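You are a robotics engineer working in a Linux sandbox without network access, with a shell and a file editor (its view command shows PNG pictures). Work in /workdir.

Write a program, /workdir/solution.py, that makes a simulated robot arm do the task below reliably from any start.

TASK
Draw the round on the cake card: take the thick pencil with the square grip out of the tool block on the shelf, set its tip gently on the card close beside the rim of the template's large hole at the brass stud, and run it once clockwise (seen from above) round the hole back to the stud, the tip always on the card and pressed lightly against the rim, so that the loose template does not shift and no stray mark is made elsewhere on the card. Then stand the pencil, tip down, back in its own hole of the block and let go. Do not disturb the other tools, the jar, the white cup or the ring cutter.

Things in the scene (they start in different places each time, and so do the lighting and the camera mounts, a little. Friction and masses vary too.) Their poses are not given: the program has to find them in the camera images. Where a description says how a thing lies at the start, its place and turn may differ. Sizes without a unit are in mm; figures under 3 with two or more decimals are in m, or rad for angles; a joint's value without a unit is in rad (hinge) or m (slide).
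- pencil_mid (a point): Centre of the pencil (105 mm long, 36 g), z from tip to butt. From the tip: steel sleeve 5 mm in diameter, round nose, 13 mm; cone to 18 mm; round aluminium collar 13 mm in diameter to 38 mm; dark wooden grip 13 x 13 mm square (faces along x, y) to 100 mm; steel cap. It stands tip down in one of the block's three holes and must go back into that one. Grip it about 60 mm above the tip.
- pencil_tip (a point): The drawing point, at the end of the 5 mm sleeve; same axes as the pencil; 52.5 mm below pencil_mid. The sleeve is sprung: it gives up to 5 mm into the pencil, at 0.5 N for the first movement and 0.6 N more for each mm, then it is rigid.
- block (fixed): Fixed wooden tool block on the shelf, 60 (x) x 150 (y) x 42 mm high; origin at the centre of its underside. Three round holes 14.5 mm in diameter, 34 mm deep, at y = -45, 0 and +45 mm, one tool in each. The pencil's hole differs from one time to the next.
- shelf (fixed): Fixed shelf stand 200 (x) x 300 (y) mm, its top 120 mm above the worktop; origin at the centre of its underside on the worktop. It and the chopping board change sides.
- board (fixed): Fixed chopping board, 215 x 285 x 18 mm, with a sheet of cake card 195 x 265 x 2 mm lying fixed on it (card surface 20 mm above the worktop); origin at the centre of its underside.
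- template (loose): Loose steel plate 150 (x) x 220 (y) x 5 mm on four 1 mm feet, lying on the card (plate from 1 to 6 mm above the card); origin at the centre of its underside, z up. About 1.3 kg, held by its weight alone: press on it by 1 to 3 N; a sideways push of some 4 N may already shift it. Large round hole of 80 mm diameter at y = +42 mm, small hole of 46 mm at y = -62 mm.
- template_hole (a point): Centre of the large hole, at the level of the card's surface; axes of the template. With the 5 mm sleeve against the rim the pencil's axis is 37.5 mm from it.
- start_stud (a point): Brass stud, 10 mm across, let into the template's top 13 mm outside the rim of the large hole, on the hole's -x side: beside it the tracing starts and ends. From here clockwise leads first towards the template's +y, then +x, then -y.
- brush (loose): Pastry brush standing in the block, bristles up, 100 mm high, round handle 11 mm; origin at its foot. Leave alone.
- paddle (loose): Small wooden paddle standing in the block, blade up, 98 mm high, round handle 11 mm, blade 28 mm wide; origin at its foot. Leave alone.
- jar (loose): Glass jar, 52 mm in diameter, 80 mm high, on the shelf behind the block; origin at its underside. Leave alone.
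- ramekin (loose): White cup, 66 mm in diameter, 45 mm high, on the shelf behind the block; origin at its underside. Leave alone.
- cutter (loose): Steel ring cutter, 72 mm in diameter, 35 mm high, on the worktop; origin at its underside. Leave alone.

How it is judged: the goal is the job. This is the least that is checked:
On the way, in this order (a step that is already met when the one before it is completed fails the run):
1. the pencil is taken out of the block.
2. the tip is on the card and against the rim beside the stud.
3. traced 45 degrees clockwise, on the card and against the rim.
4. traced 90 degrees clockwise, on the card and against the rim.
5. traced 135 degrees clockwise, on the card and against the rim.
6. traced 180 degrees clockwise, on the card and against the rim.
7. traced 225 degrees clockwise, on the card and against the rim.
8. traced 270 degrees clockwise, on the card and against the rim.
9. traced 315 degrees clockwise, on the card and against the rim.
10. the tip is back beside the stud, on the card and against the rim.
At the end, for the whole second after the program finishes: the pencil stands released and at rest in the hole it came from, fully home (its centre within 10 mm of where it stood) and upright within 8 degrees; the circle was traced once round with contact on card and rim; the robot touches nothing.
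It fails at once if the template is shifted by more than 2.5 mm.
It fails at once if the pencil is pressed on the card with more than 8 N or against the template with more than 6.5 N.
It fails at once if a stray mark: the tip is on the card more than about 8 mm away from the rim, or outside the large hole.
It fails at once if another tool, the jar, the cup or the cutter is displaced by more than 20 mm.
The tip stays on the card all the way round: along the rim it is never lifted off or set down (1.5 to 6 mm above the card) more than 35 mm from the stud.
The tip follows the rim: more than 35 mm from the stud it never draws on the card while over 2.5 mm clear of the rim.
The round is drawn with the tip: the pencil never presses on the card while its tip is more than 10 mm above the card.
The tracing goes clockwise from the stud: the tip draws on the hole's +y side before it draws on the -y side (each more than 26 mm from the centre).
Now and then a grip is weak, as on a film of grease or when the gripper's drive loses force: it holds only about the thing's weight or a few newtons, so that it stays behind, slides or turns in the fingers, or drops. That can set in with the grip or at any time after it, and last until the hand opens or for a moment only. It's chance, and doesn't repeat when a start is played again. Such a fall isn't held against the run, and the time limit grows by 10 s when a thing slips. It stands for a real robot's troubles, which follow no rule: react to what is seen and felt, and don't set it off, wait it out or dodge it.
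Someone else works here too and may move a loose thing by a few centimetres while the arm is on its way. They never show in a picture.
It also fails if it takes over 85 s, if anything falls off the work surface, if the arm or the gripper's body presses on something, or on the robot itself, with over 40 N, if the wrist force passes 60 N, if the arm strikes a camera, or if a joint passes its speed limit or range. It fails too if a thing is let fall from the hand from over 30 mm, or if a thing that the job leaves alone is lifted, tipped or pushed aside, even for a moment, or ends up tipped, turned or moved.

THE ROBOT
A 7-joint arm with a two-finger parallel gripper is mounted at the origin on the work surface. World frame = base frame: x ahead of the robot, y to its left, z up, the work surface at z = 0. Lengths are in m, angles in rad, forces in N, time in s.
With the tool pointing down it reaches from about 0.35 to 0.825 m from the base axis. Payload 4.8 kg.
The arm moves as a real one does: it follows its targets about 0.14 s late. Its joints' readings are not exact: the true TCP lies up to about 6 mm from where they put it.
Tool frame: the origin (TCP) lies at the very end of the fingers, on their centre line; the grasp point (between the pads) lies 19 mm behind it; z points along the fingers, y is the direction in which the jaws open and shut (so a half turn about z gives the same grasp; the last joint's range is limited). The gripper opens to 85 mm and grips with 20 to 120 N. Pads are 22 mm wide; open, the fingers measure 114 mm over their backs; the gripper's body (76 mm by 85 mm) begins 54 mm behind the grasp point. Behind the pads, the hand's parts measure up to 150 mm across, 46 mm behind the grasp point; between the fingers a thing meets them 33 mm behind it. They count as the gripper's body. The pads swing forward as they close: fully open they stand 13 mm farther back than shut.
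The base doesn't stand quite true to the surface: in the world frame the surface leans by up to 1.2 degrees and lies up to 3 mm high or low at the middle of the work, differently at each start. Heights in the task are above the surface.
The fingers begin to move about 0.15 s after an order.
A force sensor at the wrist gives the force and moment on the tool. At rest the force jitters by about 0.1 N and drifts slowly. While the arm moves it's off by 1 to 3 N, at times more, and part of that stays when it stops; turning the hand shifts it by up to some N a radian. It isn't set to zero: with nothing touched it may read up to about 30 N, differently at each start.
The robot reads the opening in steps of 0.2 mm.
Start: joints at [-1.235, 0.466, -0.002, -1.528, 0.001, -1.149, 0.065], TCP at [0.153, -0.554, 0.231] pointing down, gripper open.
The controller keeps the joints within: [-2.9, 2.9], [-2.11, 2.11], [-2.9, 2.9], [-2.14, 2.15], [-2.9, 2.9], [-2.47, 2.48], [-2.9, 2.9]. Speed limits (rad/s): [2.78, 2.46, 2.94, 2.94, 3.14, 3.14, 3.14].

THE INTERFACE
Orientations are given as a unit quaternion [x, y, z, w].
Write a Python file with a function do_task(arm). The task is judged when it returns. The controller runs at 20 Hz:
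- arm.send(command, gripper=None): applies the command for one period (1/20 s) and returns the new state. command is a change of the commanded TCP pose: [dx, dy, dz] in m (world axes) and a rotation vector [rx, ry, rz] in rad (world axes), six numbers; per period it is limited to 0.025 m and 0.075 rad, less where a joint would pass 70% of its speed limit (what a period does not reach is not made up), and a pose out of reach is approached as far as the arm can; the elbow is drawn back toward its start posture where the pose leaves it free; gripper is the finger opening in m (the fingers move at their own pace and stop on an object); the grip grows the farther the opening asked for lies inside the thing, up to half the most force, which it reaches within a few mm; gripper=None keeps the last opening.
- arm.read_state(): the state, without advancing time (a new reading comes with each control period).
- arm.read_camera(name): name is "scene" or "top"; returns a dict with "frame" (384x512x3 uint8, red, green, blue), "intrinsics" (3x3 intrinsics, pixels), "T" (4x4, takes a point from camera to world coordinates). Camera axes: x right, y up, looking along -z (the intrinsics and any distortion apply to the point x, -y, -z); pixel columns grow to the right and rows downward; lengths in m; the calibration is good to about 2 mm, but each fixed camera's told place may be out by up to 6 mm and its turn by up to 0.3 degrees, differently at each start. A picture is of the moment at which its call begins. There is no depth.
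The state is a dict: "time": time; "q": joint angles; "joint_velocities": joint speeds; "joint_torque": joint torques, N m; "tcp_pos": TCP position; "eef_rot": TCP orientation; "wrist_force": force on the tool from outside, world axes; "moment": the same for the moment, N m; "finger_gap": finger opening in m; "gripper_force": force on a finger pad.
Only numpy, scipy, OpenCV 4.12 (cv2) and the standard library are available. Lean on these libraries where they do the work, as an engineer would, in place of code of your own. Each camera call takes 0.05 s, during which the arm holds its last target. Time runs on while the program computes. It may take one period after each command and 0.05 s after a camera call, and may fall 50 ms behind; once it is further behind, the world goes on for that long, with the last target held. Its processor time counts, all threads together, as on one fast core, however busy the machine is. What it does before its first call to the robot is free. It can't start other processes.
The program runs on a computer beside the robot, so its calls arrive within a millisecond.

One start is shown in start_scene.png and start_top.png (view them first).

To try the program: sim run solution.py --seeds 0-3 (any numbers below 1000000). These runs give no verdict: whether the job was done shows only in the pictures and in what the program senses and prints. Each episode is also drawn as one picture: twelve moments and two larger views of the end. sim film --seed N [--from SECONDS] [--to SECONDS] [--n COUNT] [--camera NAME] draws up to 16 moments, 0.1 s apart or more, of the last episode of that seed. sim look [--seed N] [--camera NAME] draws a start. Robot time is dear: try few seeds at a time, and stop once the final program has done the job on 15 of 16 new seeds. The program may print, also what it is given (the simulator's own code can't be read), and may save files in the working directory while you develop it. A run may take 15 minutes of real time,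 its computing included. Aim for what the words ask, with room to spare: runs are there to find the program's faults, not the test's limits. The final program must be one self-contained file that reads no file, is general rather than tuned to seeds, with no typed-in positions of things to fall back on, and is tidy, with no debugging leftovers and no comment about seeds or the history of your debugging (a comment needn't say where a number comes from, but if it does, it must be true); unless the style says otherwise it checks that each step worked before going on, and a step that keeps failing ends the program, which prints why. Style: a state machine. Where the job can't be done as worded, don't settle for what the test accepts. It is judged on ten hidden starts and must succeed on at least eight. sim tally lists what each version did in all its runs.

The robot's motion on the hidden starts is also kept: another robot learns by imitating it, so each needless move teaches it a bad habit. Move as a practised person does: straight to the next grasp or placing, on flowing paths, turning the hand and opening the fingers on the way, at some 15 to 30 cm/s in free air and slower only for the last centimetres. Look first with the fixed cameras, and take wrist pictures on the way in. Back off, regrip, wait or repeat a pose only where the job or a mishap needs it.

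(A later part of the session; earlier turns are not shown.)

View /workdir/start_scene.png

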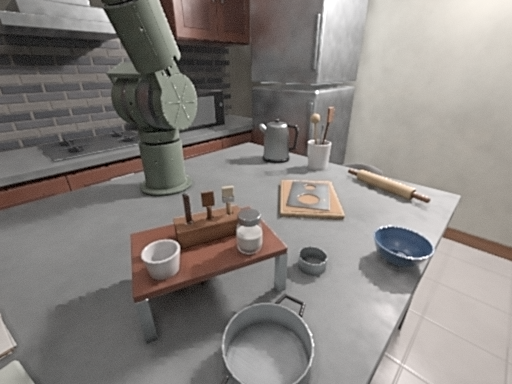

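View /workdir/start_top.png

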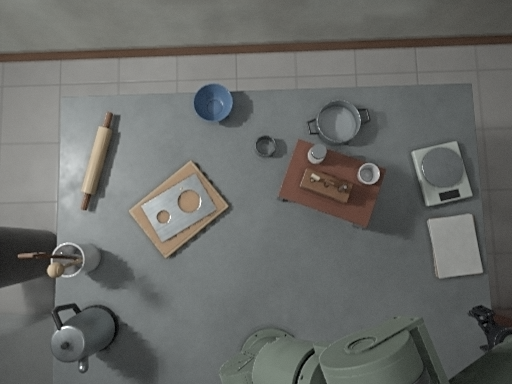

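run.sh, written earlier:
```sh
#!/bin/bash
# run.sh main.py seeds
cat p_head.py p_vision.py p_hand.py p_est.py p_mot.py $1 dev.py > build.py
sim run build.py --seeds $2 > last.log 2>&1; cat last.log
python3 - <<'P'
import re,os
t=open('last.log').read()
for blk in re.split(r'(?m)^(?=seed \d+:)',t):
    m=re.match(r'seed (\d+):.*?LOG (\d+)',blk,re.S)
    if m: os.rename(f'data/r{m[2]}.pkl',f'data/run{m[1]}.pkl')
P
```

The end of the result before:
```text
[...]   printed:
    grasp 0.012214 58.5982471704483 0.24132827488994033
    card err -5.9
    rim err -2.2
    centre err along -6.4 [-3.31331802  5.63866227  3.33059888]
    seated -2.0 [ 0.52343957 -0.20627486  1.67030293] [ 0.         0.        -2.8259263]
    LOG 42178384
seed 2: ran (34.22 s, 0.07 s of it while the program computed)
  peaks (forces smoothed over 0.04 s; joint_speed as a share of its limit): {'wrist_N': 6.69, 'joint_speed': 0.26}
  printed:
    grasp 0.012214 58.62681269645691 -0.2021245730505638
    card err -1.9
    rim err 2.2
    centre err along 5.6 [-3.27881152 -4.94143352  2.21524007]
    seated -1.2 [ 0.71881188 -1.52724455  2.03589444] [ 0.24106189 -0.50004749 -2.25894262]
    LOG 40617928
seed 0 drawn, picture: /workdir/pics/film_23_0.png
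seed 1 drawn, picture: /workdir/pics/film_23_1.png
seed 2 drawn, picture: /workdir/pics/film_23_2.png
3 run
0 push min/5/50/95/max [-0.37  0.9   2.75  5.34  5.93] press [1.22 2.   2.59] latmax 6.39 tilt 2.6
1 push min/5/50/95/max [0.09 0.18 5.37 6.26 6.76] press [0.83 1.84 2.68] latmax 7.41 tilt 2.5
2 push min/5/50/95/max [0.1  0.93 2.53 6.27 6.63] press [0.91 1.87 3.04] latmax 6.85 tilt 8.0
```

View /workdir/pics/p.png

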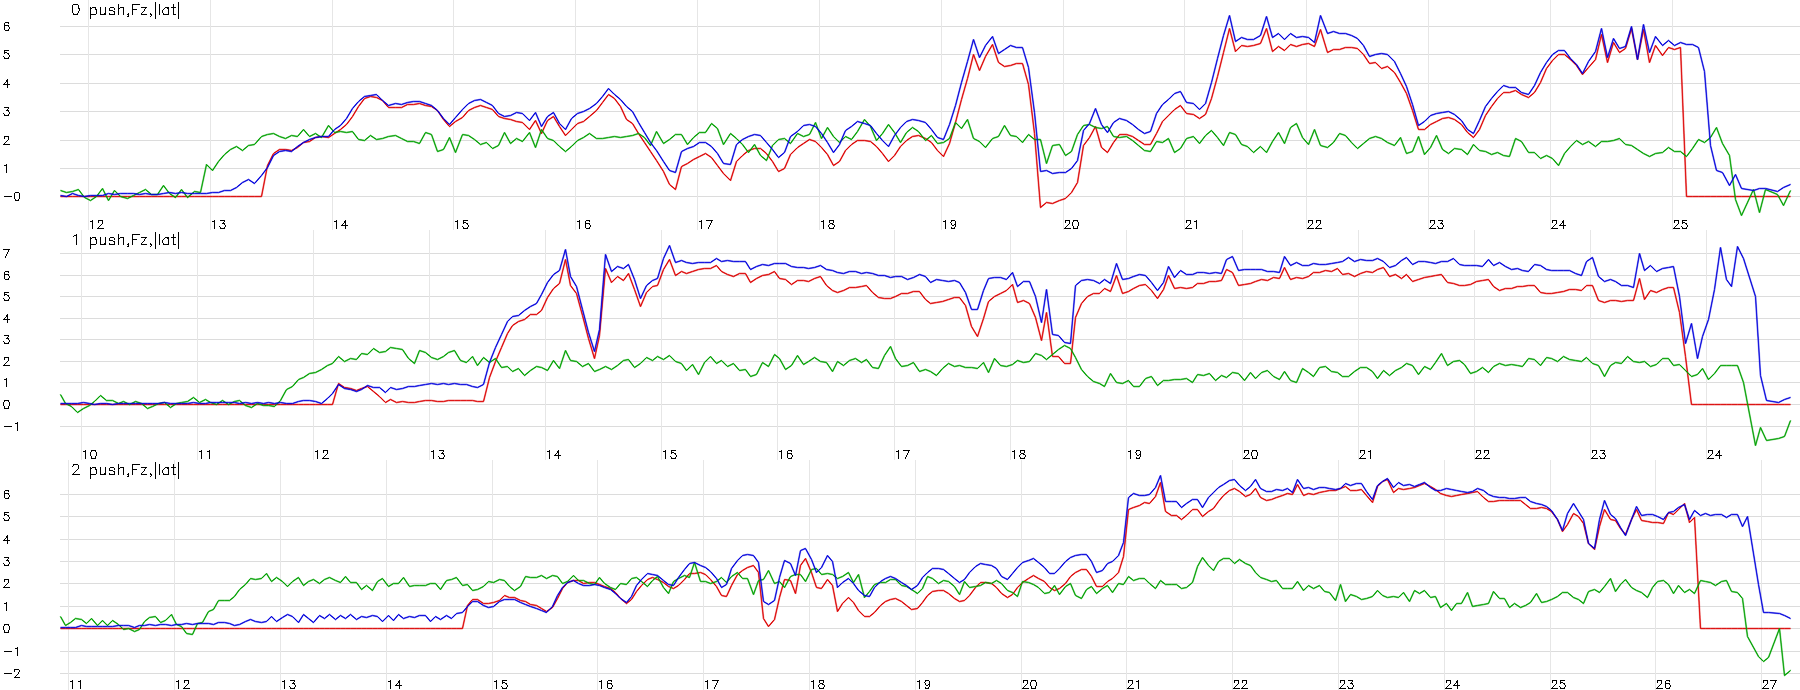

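```bash
cd /workdir; cat > show3.py <<'E'
exec(open('show.py').read().split("p=g('tcp_pos')")[0])
p=g('tcp_pos'); tau=g('joint_torque')
from scipy.spatial.transform import Rotation as Rot
from scipy.optimize import least_squares
off=Rot.from_quat(g('eef_rot')).apply([0,0,.058]); tip=p+off; due=g('due')+np.median(off,0)
c=least_squares(lambda c:(np.linalg.norm(tip[:,:2]-c[:2],axis=1)-.0379)*1e3,np.r_[tip[:,:2].mean(0)],loss='cauchy',f_scale=.1).x
FR=np.array([21.3,32.7,13.6,22.6,7.6,5.7,.72])
M=g('moment')-z[:,3:]; Fl=np.c_[-M[:,1],M[:,0]]/.258; n=tip[:,:2]-c; n/=np.linalg.norm(n,axis=1)[:,None]
plot(t,[('push, drag',np.c_[-(Fl*n).sum(1),Fl[:,1]*n[:,0]-Fl[:,0]*n[:,1]]),('r meas,due',np.c_[(np.linalg.norm(tip[:,:2]-c,axis=1)-.0375)*1e3,(np.linalg.norm(due[:,:2]-c,axis=1)-.0375)*1e3]),('trim',g('trim')*1e3),('z',(tip[:,2]-tip[:,2].mean())*1e3),('qd',g('joint_velocities').clip(-.04,.04)[:,:6]),('dir',g('dirn')[:,:6]+np.arange(6)*.03),('tau',((tau-(tau.max(0)+tau.min(0))/2)/FR)[:,:6])],'pics/p.png',H=210)
E
python3 show3.py 0 13 25.2
```

View /workdir/pics/p.png

```text
[(np.float64(13.02), 'touch_down'), (np.float64(13.12), 'find_rim'), (np.float64(13.52), 'trace')]
```

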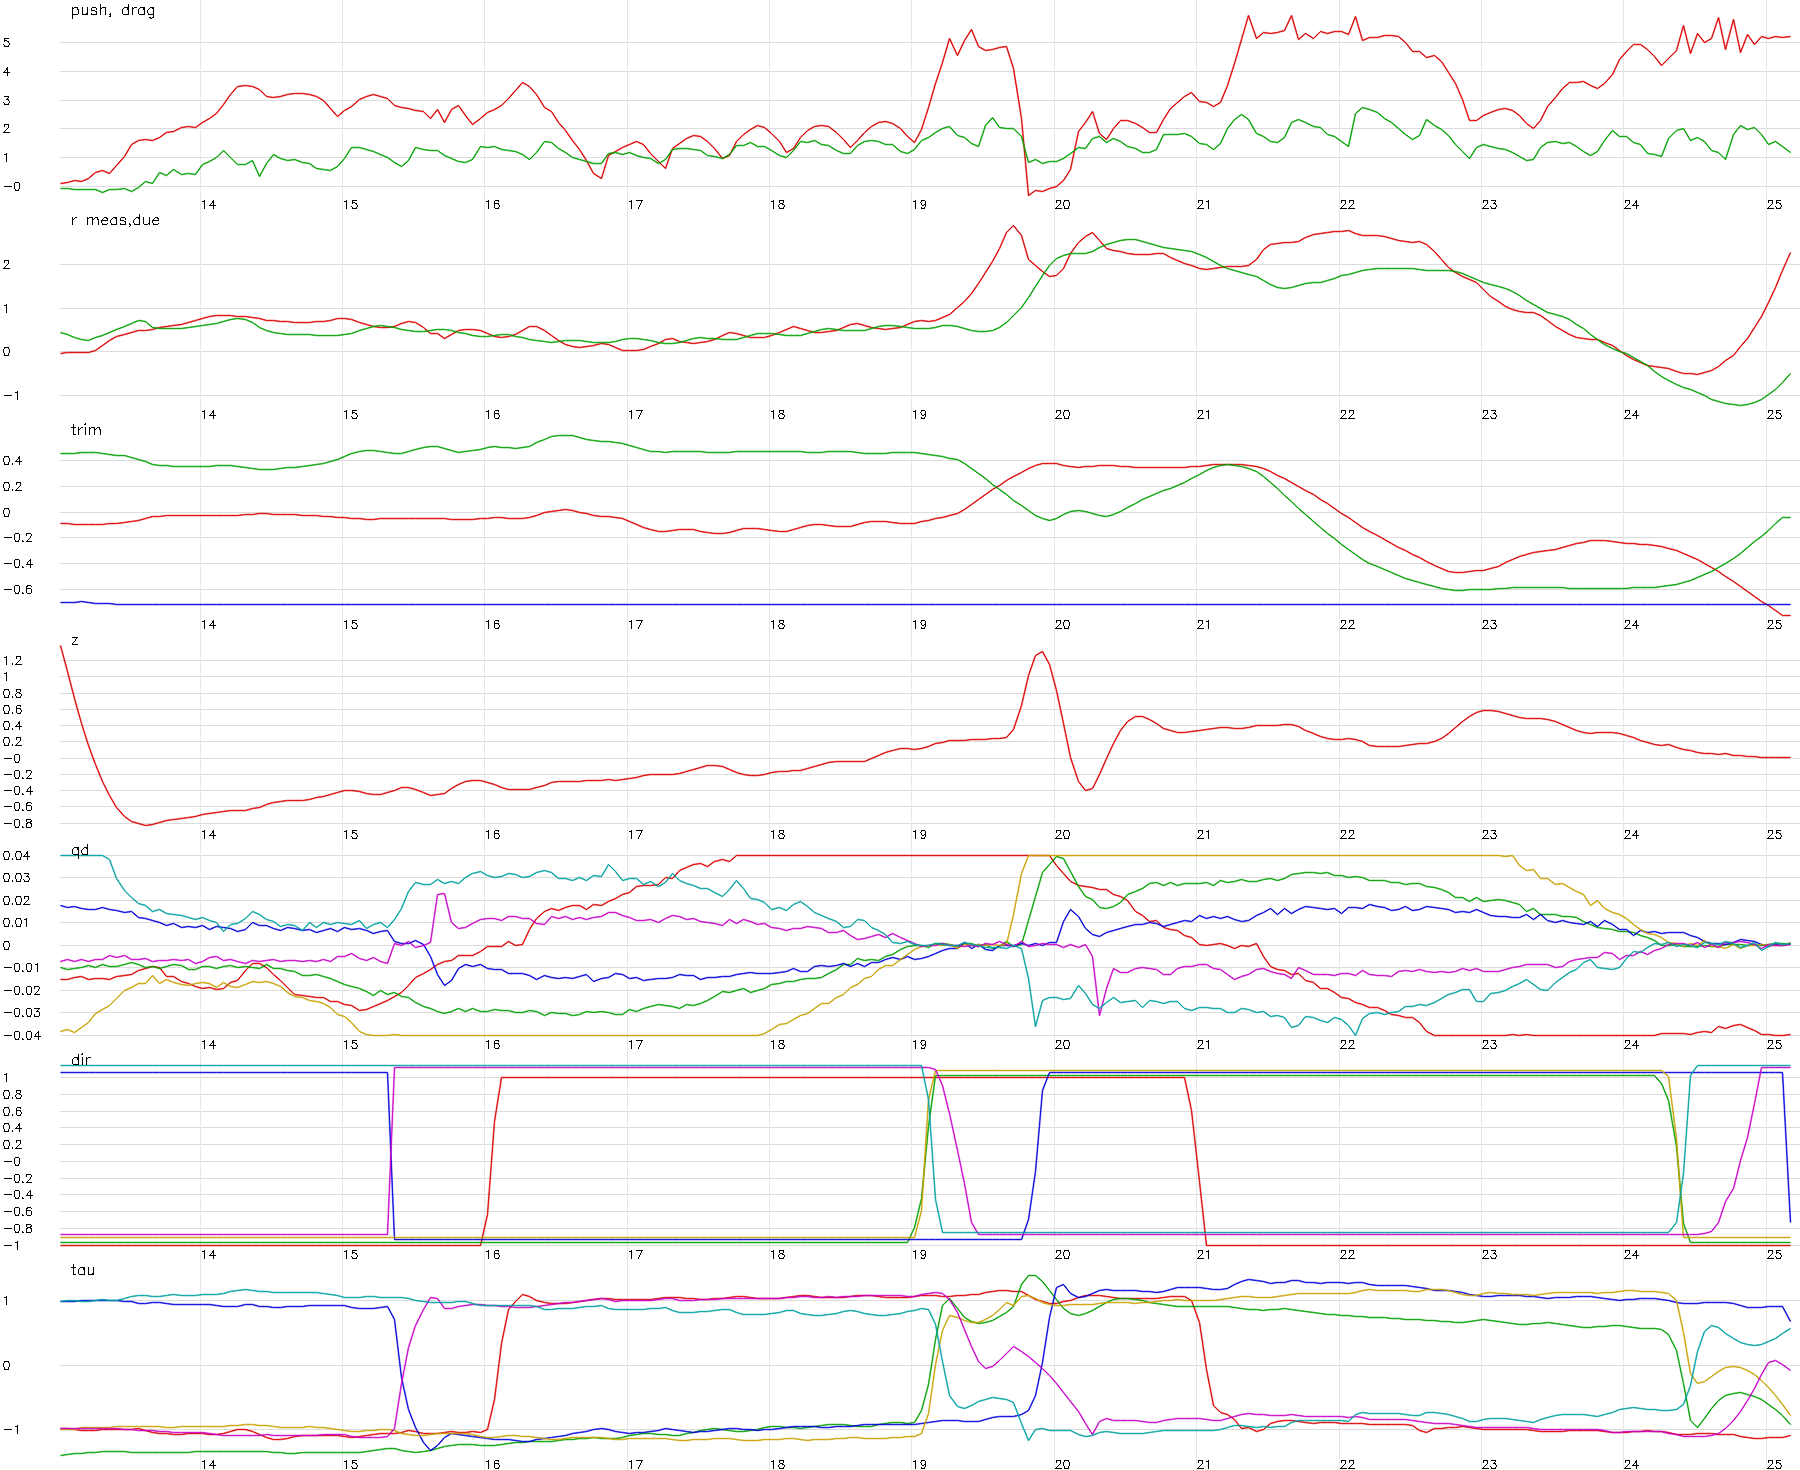

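```bash
cd /workdir; cat > id4.py <<'E'
import pickle,numpy as np,sys
from plot import plot
from kin import *
A=np.array([3.7, 4.1, 3.1, 5.8, 4.9, 4.1, 0])*1e-3; KP=np.array([5650,7900,4250,3830,1600,1400,385.])
L=pickle.load(open(f'data/run{sys.argv[1]}.pkl','rb')); S=L['steps']; g=lambda k:np.array([l[k] for l in S])
d=g('dirn'); w=np.zeros(7); K=[]
for x in d: K.append(A*(x-w)); w=w+(x-w)*.2
K=np.array(K); t=g('time'); dl=lambda X,lag:np.stack([np.interp(t-lag,t,X[:,k]) for k in range(X.shape[1])],1)
m=g('tag')=='trace'; m&=t>t[m][0]+2.3
R=Rot.from_quat(g('eef_rot')); i0=np.where(m)[0][0]+25
er=(R[i0]*R.inv()).as_rotvec(); ep=dl(g('cmd')+g('trim'),.125)-g('tcp_pos'); ep-=ep[i0]
q=g('q'); e=np.array([np.linalg.pinv(fk(q[i])[2])@np.r_[ep[i],er[i]] for i in range(len(t))])+dl(K,.1)
tau=g('joint_torque'); I=(tau/KP-e); F=g('wrist_force')-g('zero')[:,:3]
plot(t[m],[('|F|',np.linalg.norm(F,axis=1)[m])]+[('j%d e, integrator'%(j+1),np.c_[e[m,j],I[m,j]-I[m,j].mean()]*1e3) for j in (0,1,3,5)],'pics/p.png',H=260)
E
python3 id4.py 0; cp pics/p.png pics/p0.png; python3 id4.py 2
```

View /workdir/pics/p0.png

View /workdir/pics/p.png

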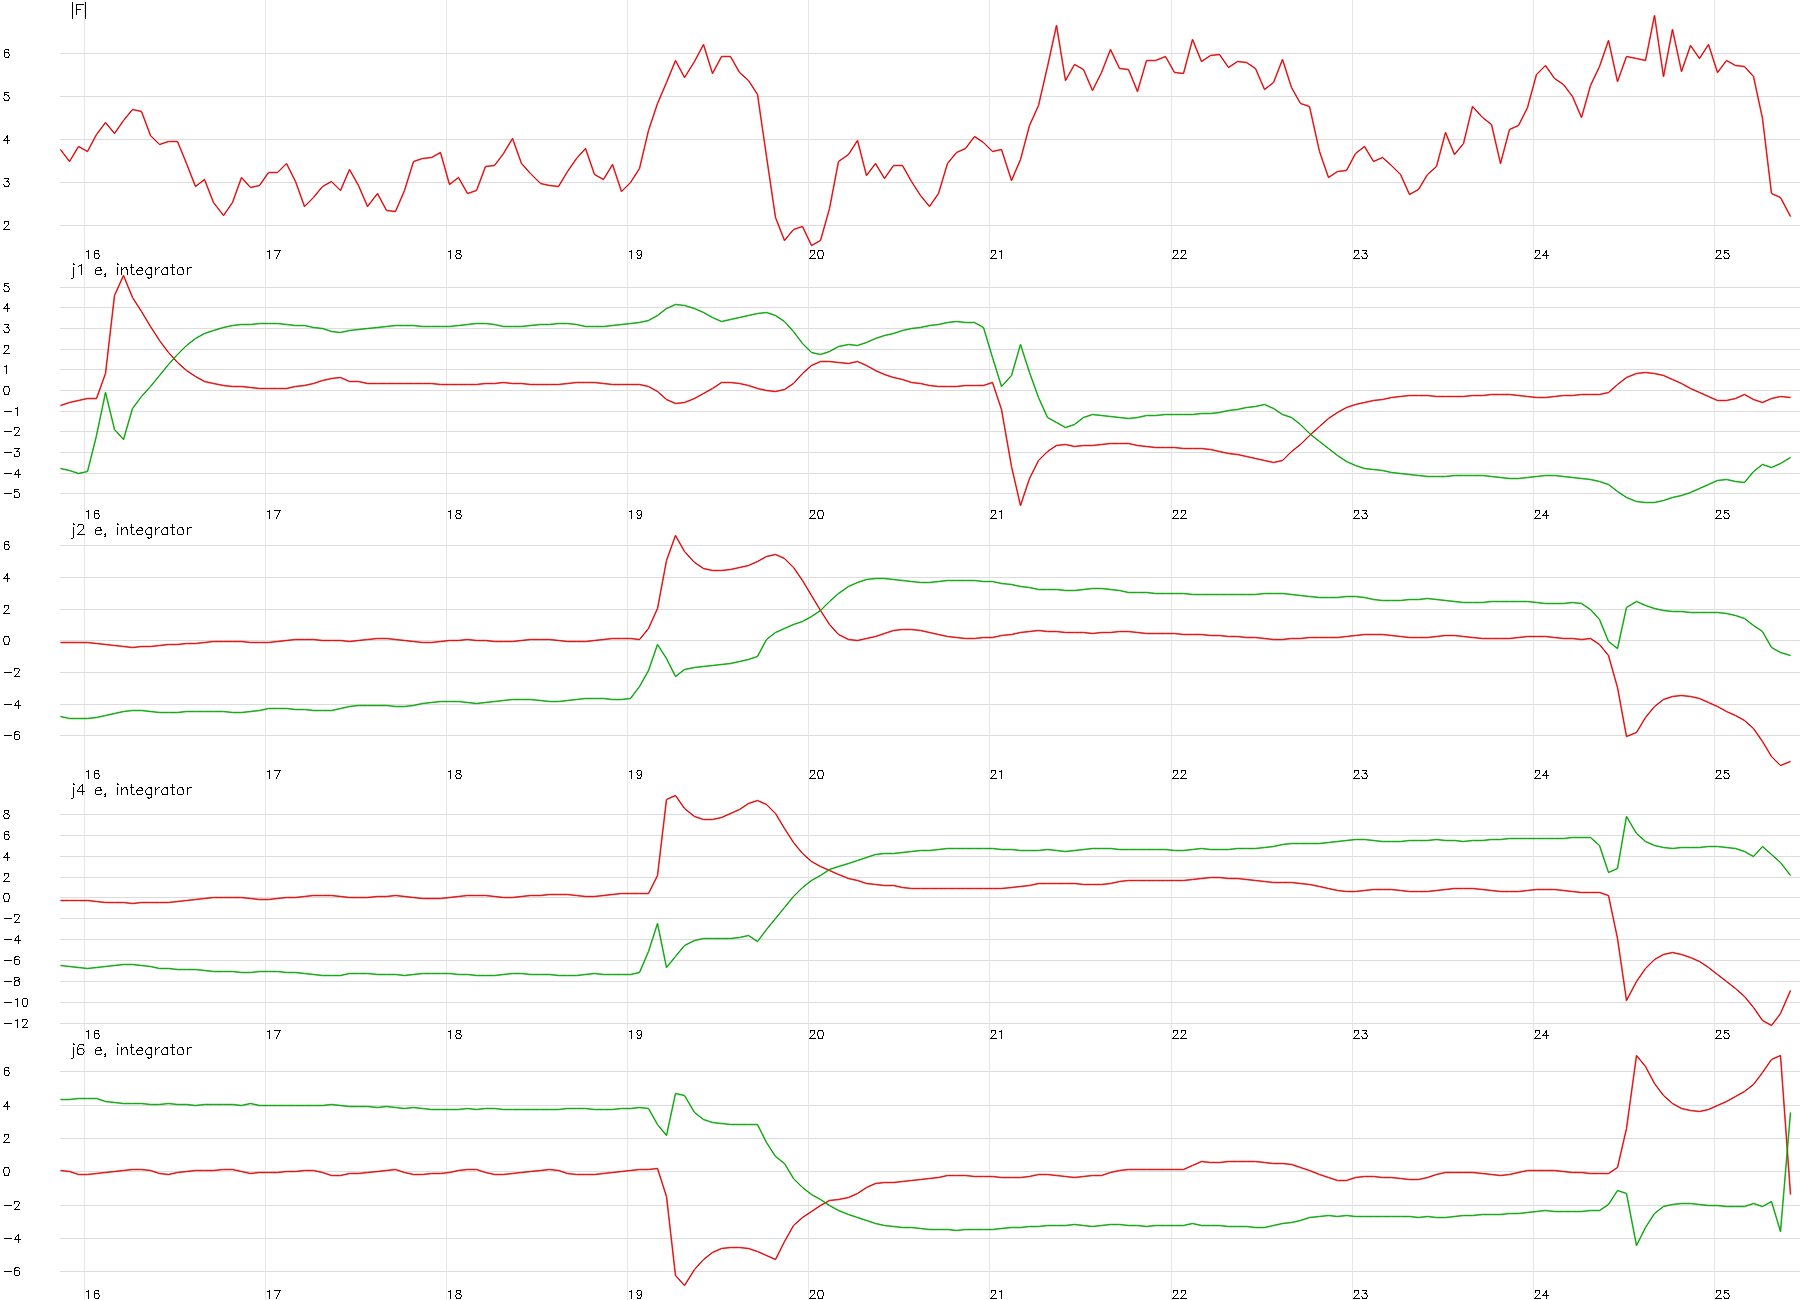

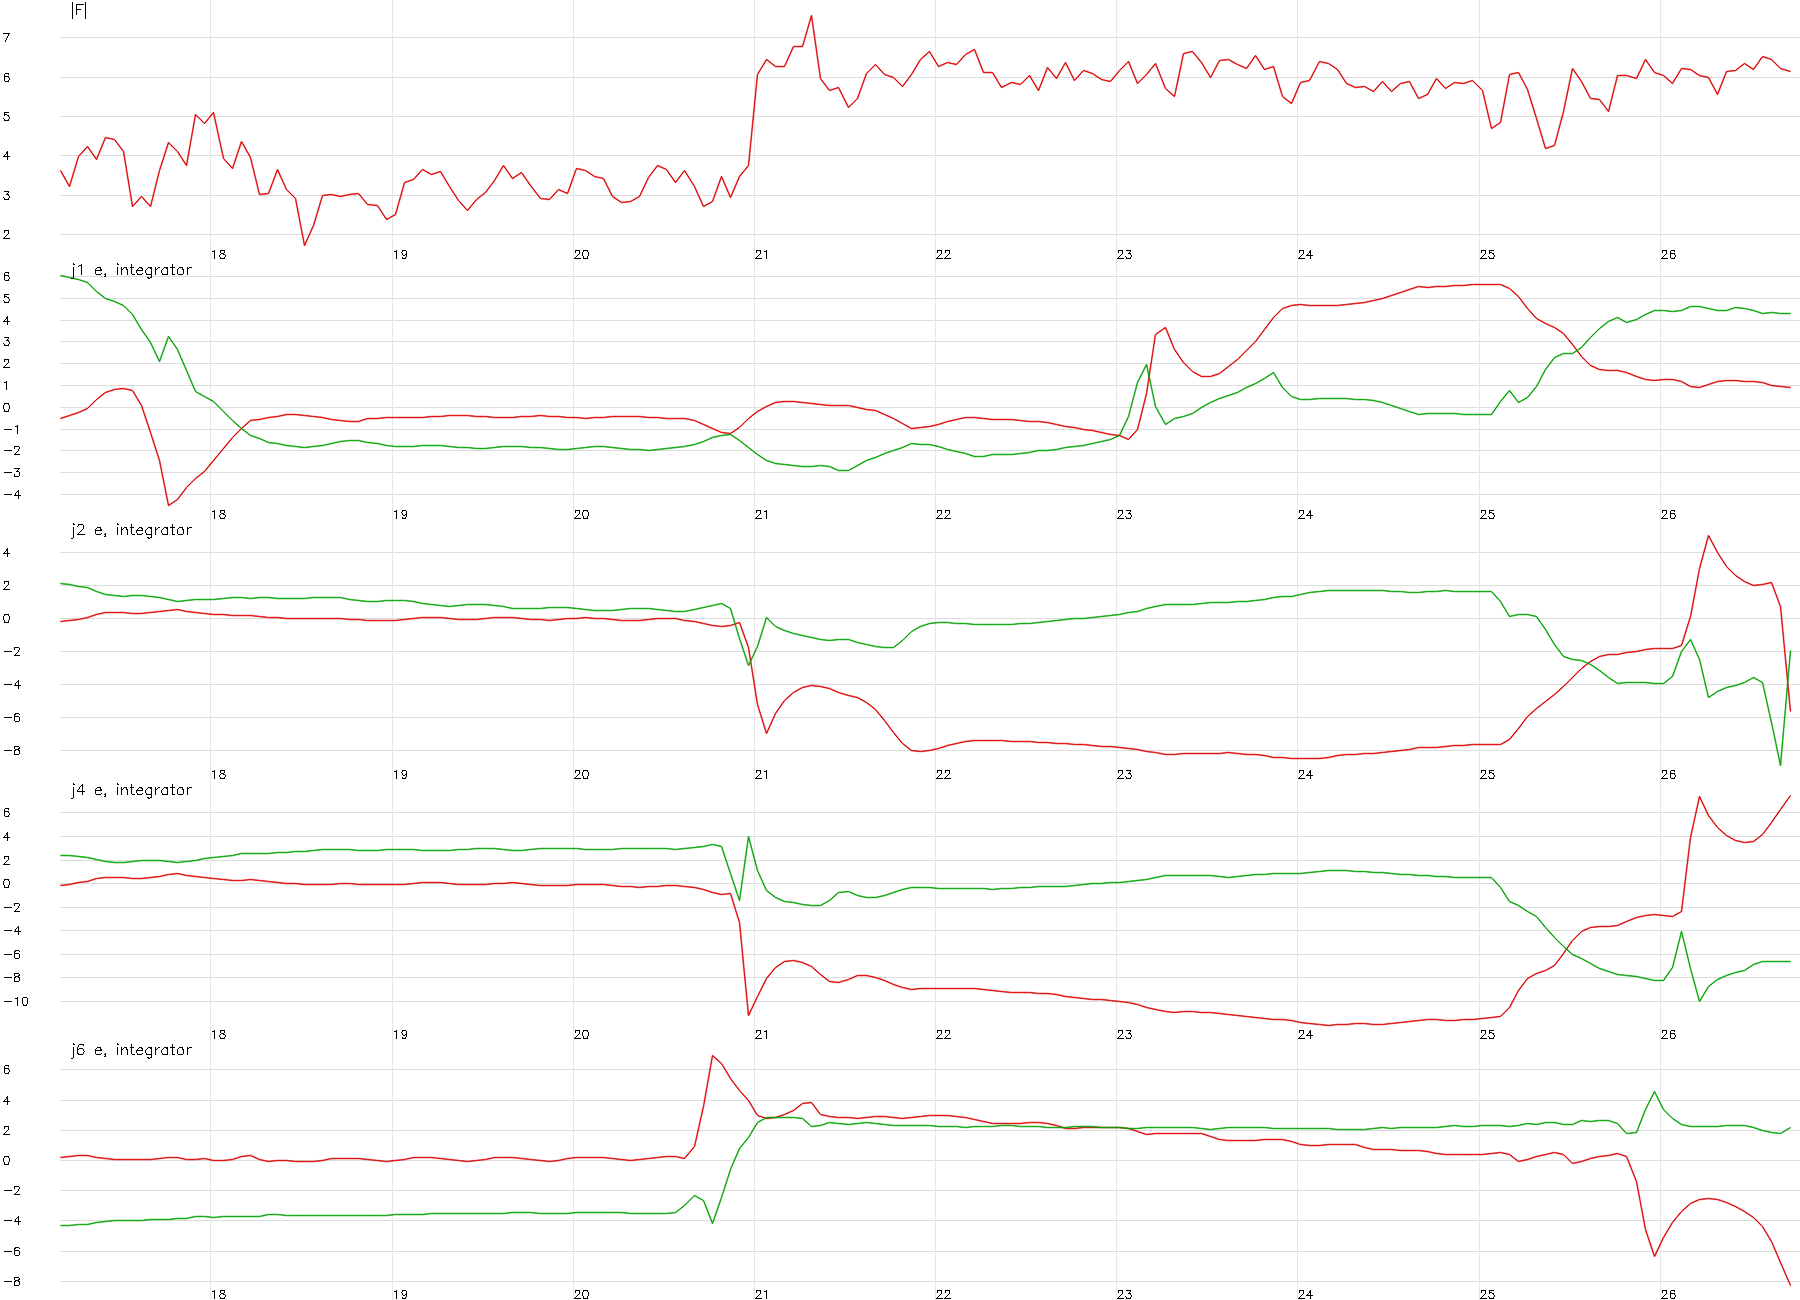

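```bash
cd /workdir; python3 - <<'E'
s=open('p_mot.py').read()
s=s.replace("def step(self, pos=None, rot=None, gap=None):\n",'''def step(self, pos=None, rot=None, gap=None, coming=None):
        """Command a pose; coming, if known, is the joint speeds that are about to be needed."""
''')
s=s.replace('''        self.direction = np.clip(self.direction + turn / 1.5e-4, -1, 1)
        kick = FRICTION * (self.direction - self.wound)
''','''        self.direction = np.clip(self.direction + turn / 1.5e-4 if coming is None else coming / TUNE[0], -1, 1)
        kick = TUNE[1] * FRICTION * (self.direction - self.wound)
''')
s=s.replace('''        self.wound += (self.direction - self.wound) * PERIOD / WIND_TIME
''','''        if not self.loaded():
            self.wound += (self.direction - self.wound) * PERIOD / WIND_TIME * TUNE[1]
''')
s=s.replace('''    def joint_speeds(''','''    def loaded(self):
        return self.feeling and np.linalg.norm(self.wrenches[-1][:3] - self.zero[:3]) > WIND_FORCE

    def joint_speeds(''')
s=s.replace("WIND_TIME = 0.25\n","WIND_TIME = 0.25\nWIND_FORCE = 5.0           # with more force than this on the tool the servos stop winding\nTUNE = [5e-4, 1.0]\n")
s=s.replace("        self.zero = np.zeros(6)\n","        self.zero, self.feeling = np.zeros(6), False\n").replace("self.zero = np.mean(self.wrenches, 0)","self.zero, self.feeling = np.mean(self.wrenches, 0), True")
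open('p_mot.py','w').write(s)
E
cat > ex3.py <<'E'

def do_task(arm):
    r=Robot(arm); r.look('top'); rot=pointing_down(0); r0=r.rot; w=(rot*r0.inv()).as_rotvec()
    c=np.array([.55,-.22,.25]); H=lambda a:np.array([np.cos(a),np.sin(a),0]); a=np.radians(-22+45+8)
    ro=Route([r.pos,c+.0375*H(a)],[])
    for t in np.arange(0,ro.duration+.05,.05): r.step(ro.at(t),Rotation.from_rotvec(w*smoothstep(t/ro.duration))*r0)
    V=.022; om=V/.0375
    sets=[(0.1,1.0)]+[(l,g) for g in (1.0,1.2,1.45) for l in (0.,.1,.2,.3)]+[(-.1,1.2)]
    for lead,g in sets:
        _tag[0]='%.2f %.2f'%(lead,g); TUNE[1]=g
        for i in range(107):
            a-=om*.05
            r.step(c+.0375*H(a),coming=r.joint_speeds(r.state['tcp_pos'],V*H(a-np.pi/2-om*lead)))
E
./run.sh ex3.py 3; cat > an3.py <<'E'
import pickle,numpy as np,cv2,sys
from plot import plot
from scipy.spatial.transform import Rotation as Rot
from scipy.optimize import least_squares
L=pickle.load(open('data/run3.pkl','rb')); S=[s for s in L['steps'] if s['tag']]; S=S[107:]; g=lambda k:np.array([l[k] for l in S])
tip=g('tcp_pos')+Rot.from_quat(g('eef_rot')).apply([0,0,.058]);t=g('time');tags=g('tag')
c=least_squares(lambda c:(np.linalg.norm(tip[:,:2]-c[:2],axis=1)-c[2])*1e3,np.r_[tip[:,:2].mean(0),.0375],loss='cauchy',f_scale=.05).x
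r=(np.linalg.norm(tip[:,:2]-c[:2],axis=1)-c[2])*1e3; z=(tip[:,2]-np.median(tip[:,2]))*1e3; print(c)
ims=[]
for k in range(0,len(t)-106,107):
    m=slice(k,k+107); print(tags[k],r[m].min().round(2),r[m].max().round(2),r[m].std().round(3),z[m].min().round(2),z[m].max().round(2))
    plot(t[m],[(tags[k],np.c_[r[m].clip(-.8,.8),z[m].clip(-.8,.8),np.r_[-.8,.8,np.zeros(105)]]),('qd',g('joint_velocities')[m,:6].clip(-.03,.03))],'pics/p.png',W=480,H=190); ims.append(cv2.imread('pics/p.png'))
ims+=[ims[0]*0]*(-len(ims)%4)
cv2.imwrite('pics/p.png',np.vstack([np.hstack(ims[i:i+4]) for i in range(0,len(ims),4)]))
E
python3 an3.py
```

View /workdir/pics/p.png

```text
seed 3: ran (78.85 s)
  peaks (forces smoothed over 0.04 s; joint_speed as a share of its limit): {'wrist_N': 0.71, 'joint_speed': 0.25}
  printed:
    LOG 39719740
seed 3 drawn, picture: /workdir/pics/film_24_3.png
1 run
[ 0.55007267 -0.22053742  0.03746985]
0.00 1.00 -0.24 0.5 0.133 -0.4 0.32
0.10 1.00 -0.28 0.5 0.137 -0.45 0.33
0.20 1.00 -0.54 0.84 0.27 -0.38 0.24
0.30 1.00 -1.0 1.57 0.578 -0.78 0.62
0.00 1.20 -0.21 0.41 0.109 -0.37 0.36
0.10 1.20 -0.32 0.49 0.145 -0.26 0.3
0.20 1.20 -0.63 0.9 0.31 -0.37 0.23
0.30 1.20 -1.12 1.54 0.595 -0.41 0.64
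0.00 1.45 -0.42 0.68 0.171 -0.44 0.62
0.10 1.45 -0.59 0.68 0.201 -0.24 0.31
0.20 1.45 -0.63 0.81 0.285 -0.39 0.35
0.30 1.45 -1.21 1.63 0.638 -0.43 0.67
-0.10 1.20 -0.2 0.39 0.116 -0.25 0.25
```

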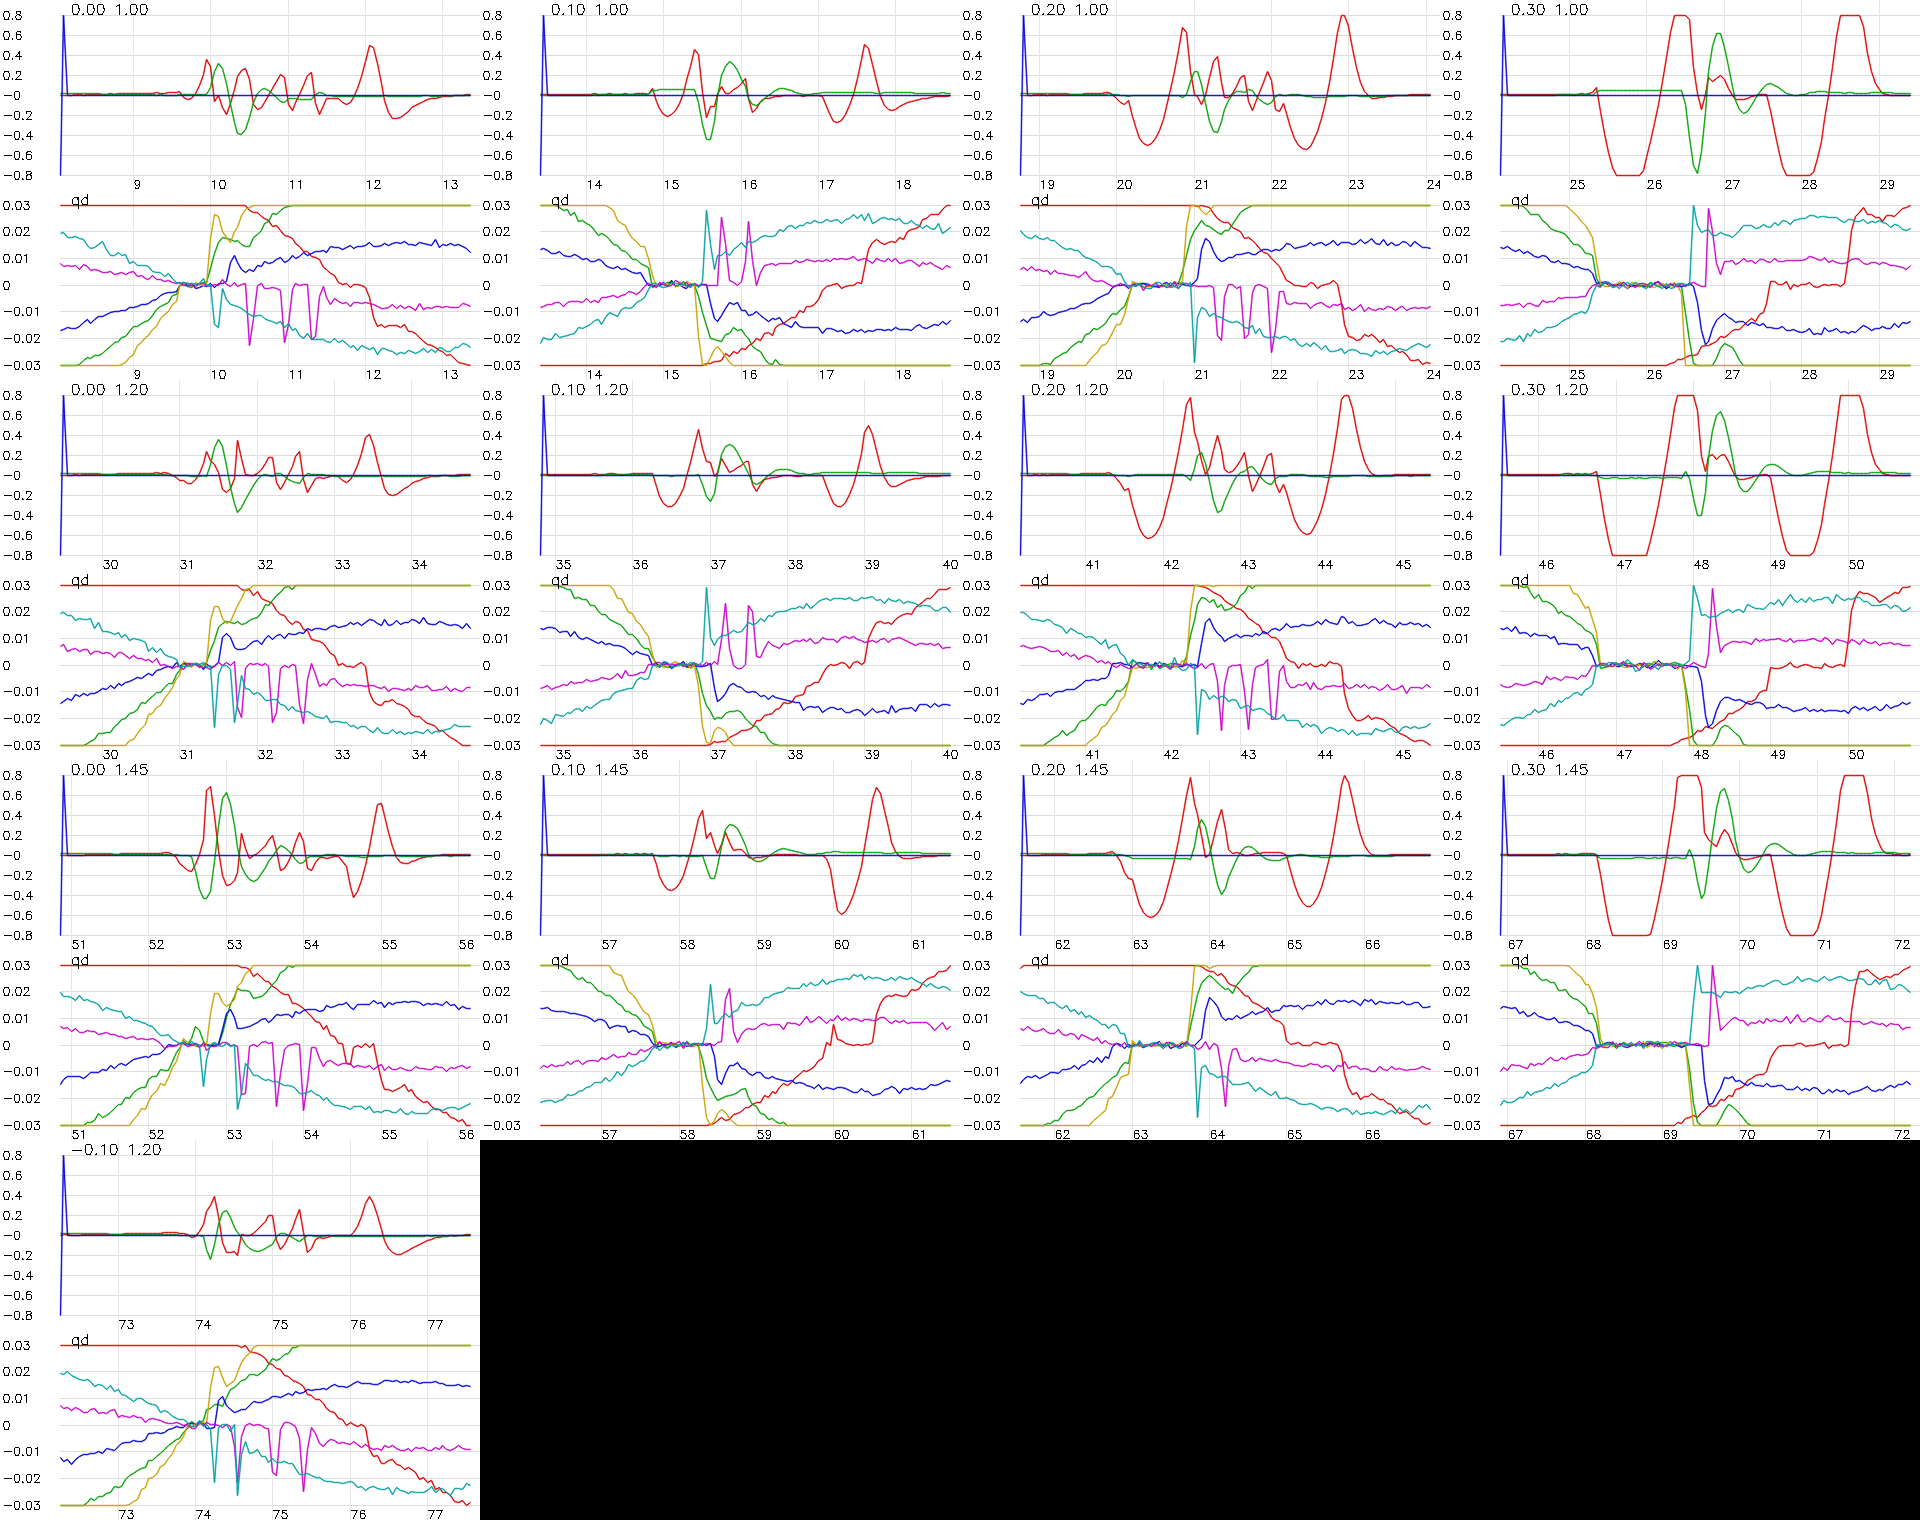

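```bash
cd /workdir; cat > qp2.py <<'E'
exec(open('qp.py').read().split("for blk,c,a0")[0])
MIN[:]=np.array([4,4,4,5,4,4])*1e-3
cases=(((.47,.25),(.474,-.334),-.98),((.44,-.3),(.59,.377),3.47),((.6,.2),(.543,-.127),2.9),((.47,-.24),(.458,.359),3.2),((.48,.2),(.417,-.277),2.2),((.45,-.3),(.63,.24),0.1))
for blk,c,a0 in cases:
    q=goto(q0,np.r_[blk,.2],Rd,4.5); q=goto(q,np.r_[blk,.2],Rd,2.5); q=goto(q,np.r_[np.array(c)+.035*np.array([np.cos(a0),np.sin(a0)]),.03],Rd,4.5)
    th=np.arctan2(c[1],c[0]); Z=Rot.from_euler('z',-th); res=[]
    print(c)
    for s1,s3,s5,s2 in itertools.product([1,-1],repeat=4):
        sg=np.array([s1,s2,s3,s2,s5,-s2])
        for wy in (.3,):
            r=trace(q,c,a0,sg,wy,.025)
            if r: W=Z.apply(r[0]); res.append((np.linalg.norm(np.ptp(W,axis=0)*[1,1,.2]),sg,W[-1],np.ptp(W,axis=0),r[1]))
    res.sort(key=lambda x:x[0])
    for r in res[:5]: print('  ',round(r[0],1),*r[1:4])
E
python3 qp2.py; python3 - <<'E'
import pickle,numpy as np
from scipy.spatial.transform import Rotation as Rot
np.set_printoptions(precision=3,suppress=True)
for n in range(4):
    L=pickle.load(open(f'/workdir/data/run{n}.pkl','rb')); S=L['steps']; g=lambda k:np.array([l[k] for l in S]); tag=g('tag')
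    M=g('moment');F=g('wrist_force');R=Rot.from_quat(g('eef_rot')); 
    pts=[('start',0,3)]
    if n<3:
        i=np.where(tag=='grasp')[0][0]; j=np.where(tag=='touch_down')[0][0]; k=np.where(tag=='carry_back')[0][0]
        pts+=[('grasp',i+2,i+8),('hover',j+2,j+10),('after',k+8,k+16),('end',len(S)-30,len(S))]
    for nm,a,b in pts: print(n,nm,np.degrees((R[a:b].mean()*R[0].inv()).as_rotvec()),M[a:b].mean(0),F[a:b].mean(0),F[a:b].std(0))
E
```

```text
(0.474, -0.334)
   18.4 [-1  1  1  1 -1 -1] [ 7.83 15.97 15.08] [ 8.26 15.97 18.59]
   18.5 [-1  1  1  1  1 -1] [ 11.38  12.89 -29.93] [11.38 13.35 29.93]
   20.9 [-1 -1  1 -1  1  1] [ 10.99 -17.51   9.15] [10.99 17.51 13.95]
   24.9 [ 1  1  1  1 -1 -1] [-14.55  18.92  32.92] [14.55 18.92 35.87]
   30.5 [-1 -1  1 -1 -1  1] [ -4.13 -18.   117.55] [  7.4   18.   117.55]
(0.59, 0.377)
   18.4 [ 1 -1 -1 -1  1  1] [ -0.59 -18.2    0.81] [ 2.1 18.2  5.8]
   19.1 [-1  1  1  1  1 -1] [14.32 12.45  2.62] [14.32 12.45 10.15]
   21.0 [-1 -1  1 -1  1  1] [ 11.24 -16.57  31.65] [11.24 16.57 31.65]
   21.4 [ 1  1 -1  1 -1 -1] [-19.04   2.06 -36.53] [19.04  5.06 41.22]
   25.1 [-1  1  1  1 -1 -1] [13.4  18.07 55.88] [13.4  18.07 55.88]
(0.543, -0.127)
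   18.4 [-1  1  1  1  1 -1] [10.92 14.61 -7.62] [10.92 14.61 10.99]
   19.6 [-1  1  1  1 -1 -1] [ 8.06 16.77 31.16] [ 8.11 16.77 31.16]
   19.9 [-1 -1  1 -1  1  1] [  9.79 -16.57  25.87] [ 9.79 16.57 25.87]
   21.8 [ 1  1 -1  1 -1 -1] [-19.    3.2 -47. ] [19.    4.96 47.02]
   30.1 [ 1  1 -1  1  1 -1] [ -12.4     1.88 -135.49] [ 12.4    4.34 135.49]
(0.458, 0.359)
   19.0 [-1  1  1  1  1 -1] [13.3  13.34  9.19] [13.3  13.34 13.66]
   21.9 [ 1  1 -1  1 -1 -1] [-19.76   2.28 -31.48] [19.76  5.76 37.98]
   23.7 [-1 -1  1 -1  1  1] [ 11.51 -19.59  33.52] [11.51 19.59 33.56]
   26.8 [ 1  1 -1  1  1 -1] [ -13.71    2.15 -111.6 ] [ 13.75   5.68 111.6 ]
   30.1 [-1  1 -1  1  1 -1] [  9.21  21.72 -90.07] [ 9.21 21.78 93.03]
(0.417, -0.277)
   18.0 [-1 -1  1 -1  1  1] [  8.65 -15.03  23.96] [ 8.65 15.03 24.02]
   18.4 [-1  1  1  1 -1 -1] [ 6.7  16.84 13.96] [ 6.81 16.84 15.11]
   18.7 [-1  1  1  1  1 -1] [ 10.85  14.77 -18.96] [10.85 14.77 18.96]
   26.1 [ 1  1 -1  1 -1 -1] [-22.71  -0.47 -61.17] [22.71  4.12 61.17]
   29.5 [ 1  1  1  1 -1 -1] [-16.19  22.58  46.74] [16.19 22.58 49.09]
(0.63, 0.24)
   17.0 [-1  1  1  1  1 -1] [ 11.44  11.05 -16.34] [11.44 12.09 18.01]
   22.5 [ 1 -1 -1 -1  1  1] [ -2.27 -22.38   1.86] [ 2.3  22.38  4.51]
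   23.3 [-1  1  1  1 -1 -1] [13.37 17.18 39.77] [13.37 17.18 41.03]
   23.3 [ 1 -1 -1 -1 -1  1] [-11.1  -18.57  43.53] [11.1  18.57 43.53]
   23.6 [-1 -1  1 -1  1  1] [ 14.66 -17.45  28.87] [14.66 17.45 30.82]
0 start [-0.004 -0.001 -0.154] [ 0.624 -0.019  0.17 ] [  9.194  18.087 -30.498] [0.101 0.182 0.211]
0 grasp [ -0.27   -0.012 -13.558] [ 0.695 -0.019  0.194] [  9.396  18.034 -30.79 ] [0.353 0.266 0.314]
0 hover [ -0.186  -0.117 -13.002] [ 0.706 -0.019  0.197] [  9.291  18.18  -31.022] [0.065 0.143 0.174]
0 after [ -1.032  -2.198 -10.056] [0.696 0.049 0.224] [  9.496  17.575 -30.673] [0.59  1.08  0.735]
0 end [ -0.135  -0.066 -13.234] [ 0.692 -0.021  0.2  ] [  9.33   18.494 -30.281] [0.401 0.322 0.579]
1 start [-0.002 -0.    -0.174] [ 0.046 -0.014  0.055] [  2.76  -17.083  -7.785] [0.154 0.039 0.112]
1 grasp [ -0.15    0.164 -30.427] [ 0.023 -0.072  0.19 ] [  2.657 -17.017  -7.96 ] [0.144 0.043 0.149]
1 hover [ -0.305   0.119 -30.386] [ 0.019 -0.073  0.189] [  2.658 -17.1    -8.076] [0.198 0.089 0.273]
1 after [ -0.601   0.573 -32.016] [ 0.04  -0.093  0.195] [  3.068 -16.917  -7.944] [0.391 1.065 0.6  ]
1 end [ -0.176  -0.044 -30.158] [ 0.017 -0.095  0.187] [  2.798 -17.298  -7.578] [0.584 0.379 0.823]
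2 start [-0.004 -0.001 -0.147] [ 0.104 -0.393  0.103] [ -0.796  -6.914 -26.289] [0.135 0.16  0.131]
2 grasp [-0.19   0.011 -1.21 ] [ 0.11  -0.398  0.106] [ -0.765  -6.788 -26.421] [0.175 0.188 0.261]
2 hover [-0.27   0.302 -0.529] [ 0.119 -0.395  0.1  ] [ -0.571  -6.806 -26.61 ] [0.098 0.238 0.192]
2 after [-2.118  5.253 14.948] [ 0.241 -0.423  0.088] [ -1.004  -6.896 -27.326] [0.647 0.978 0.599]
2 end [-0.07  -0.037 -0.926] [ 0.048 -0.427  0.102] [ -0.622  -6.996 -25.93 ] [0.441 0.794 0.747]
3 start [-0.003 -0.001 -0.008] [-0.005 -0.11   0.068] [ 8.536 -0.216  0.564] [0.019 0.029 0.135]
```

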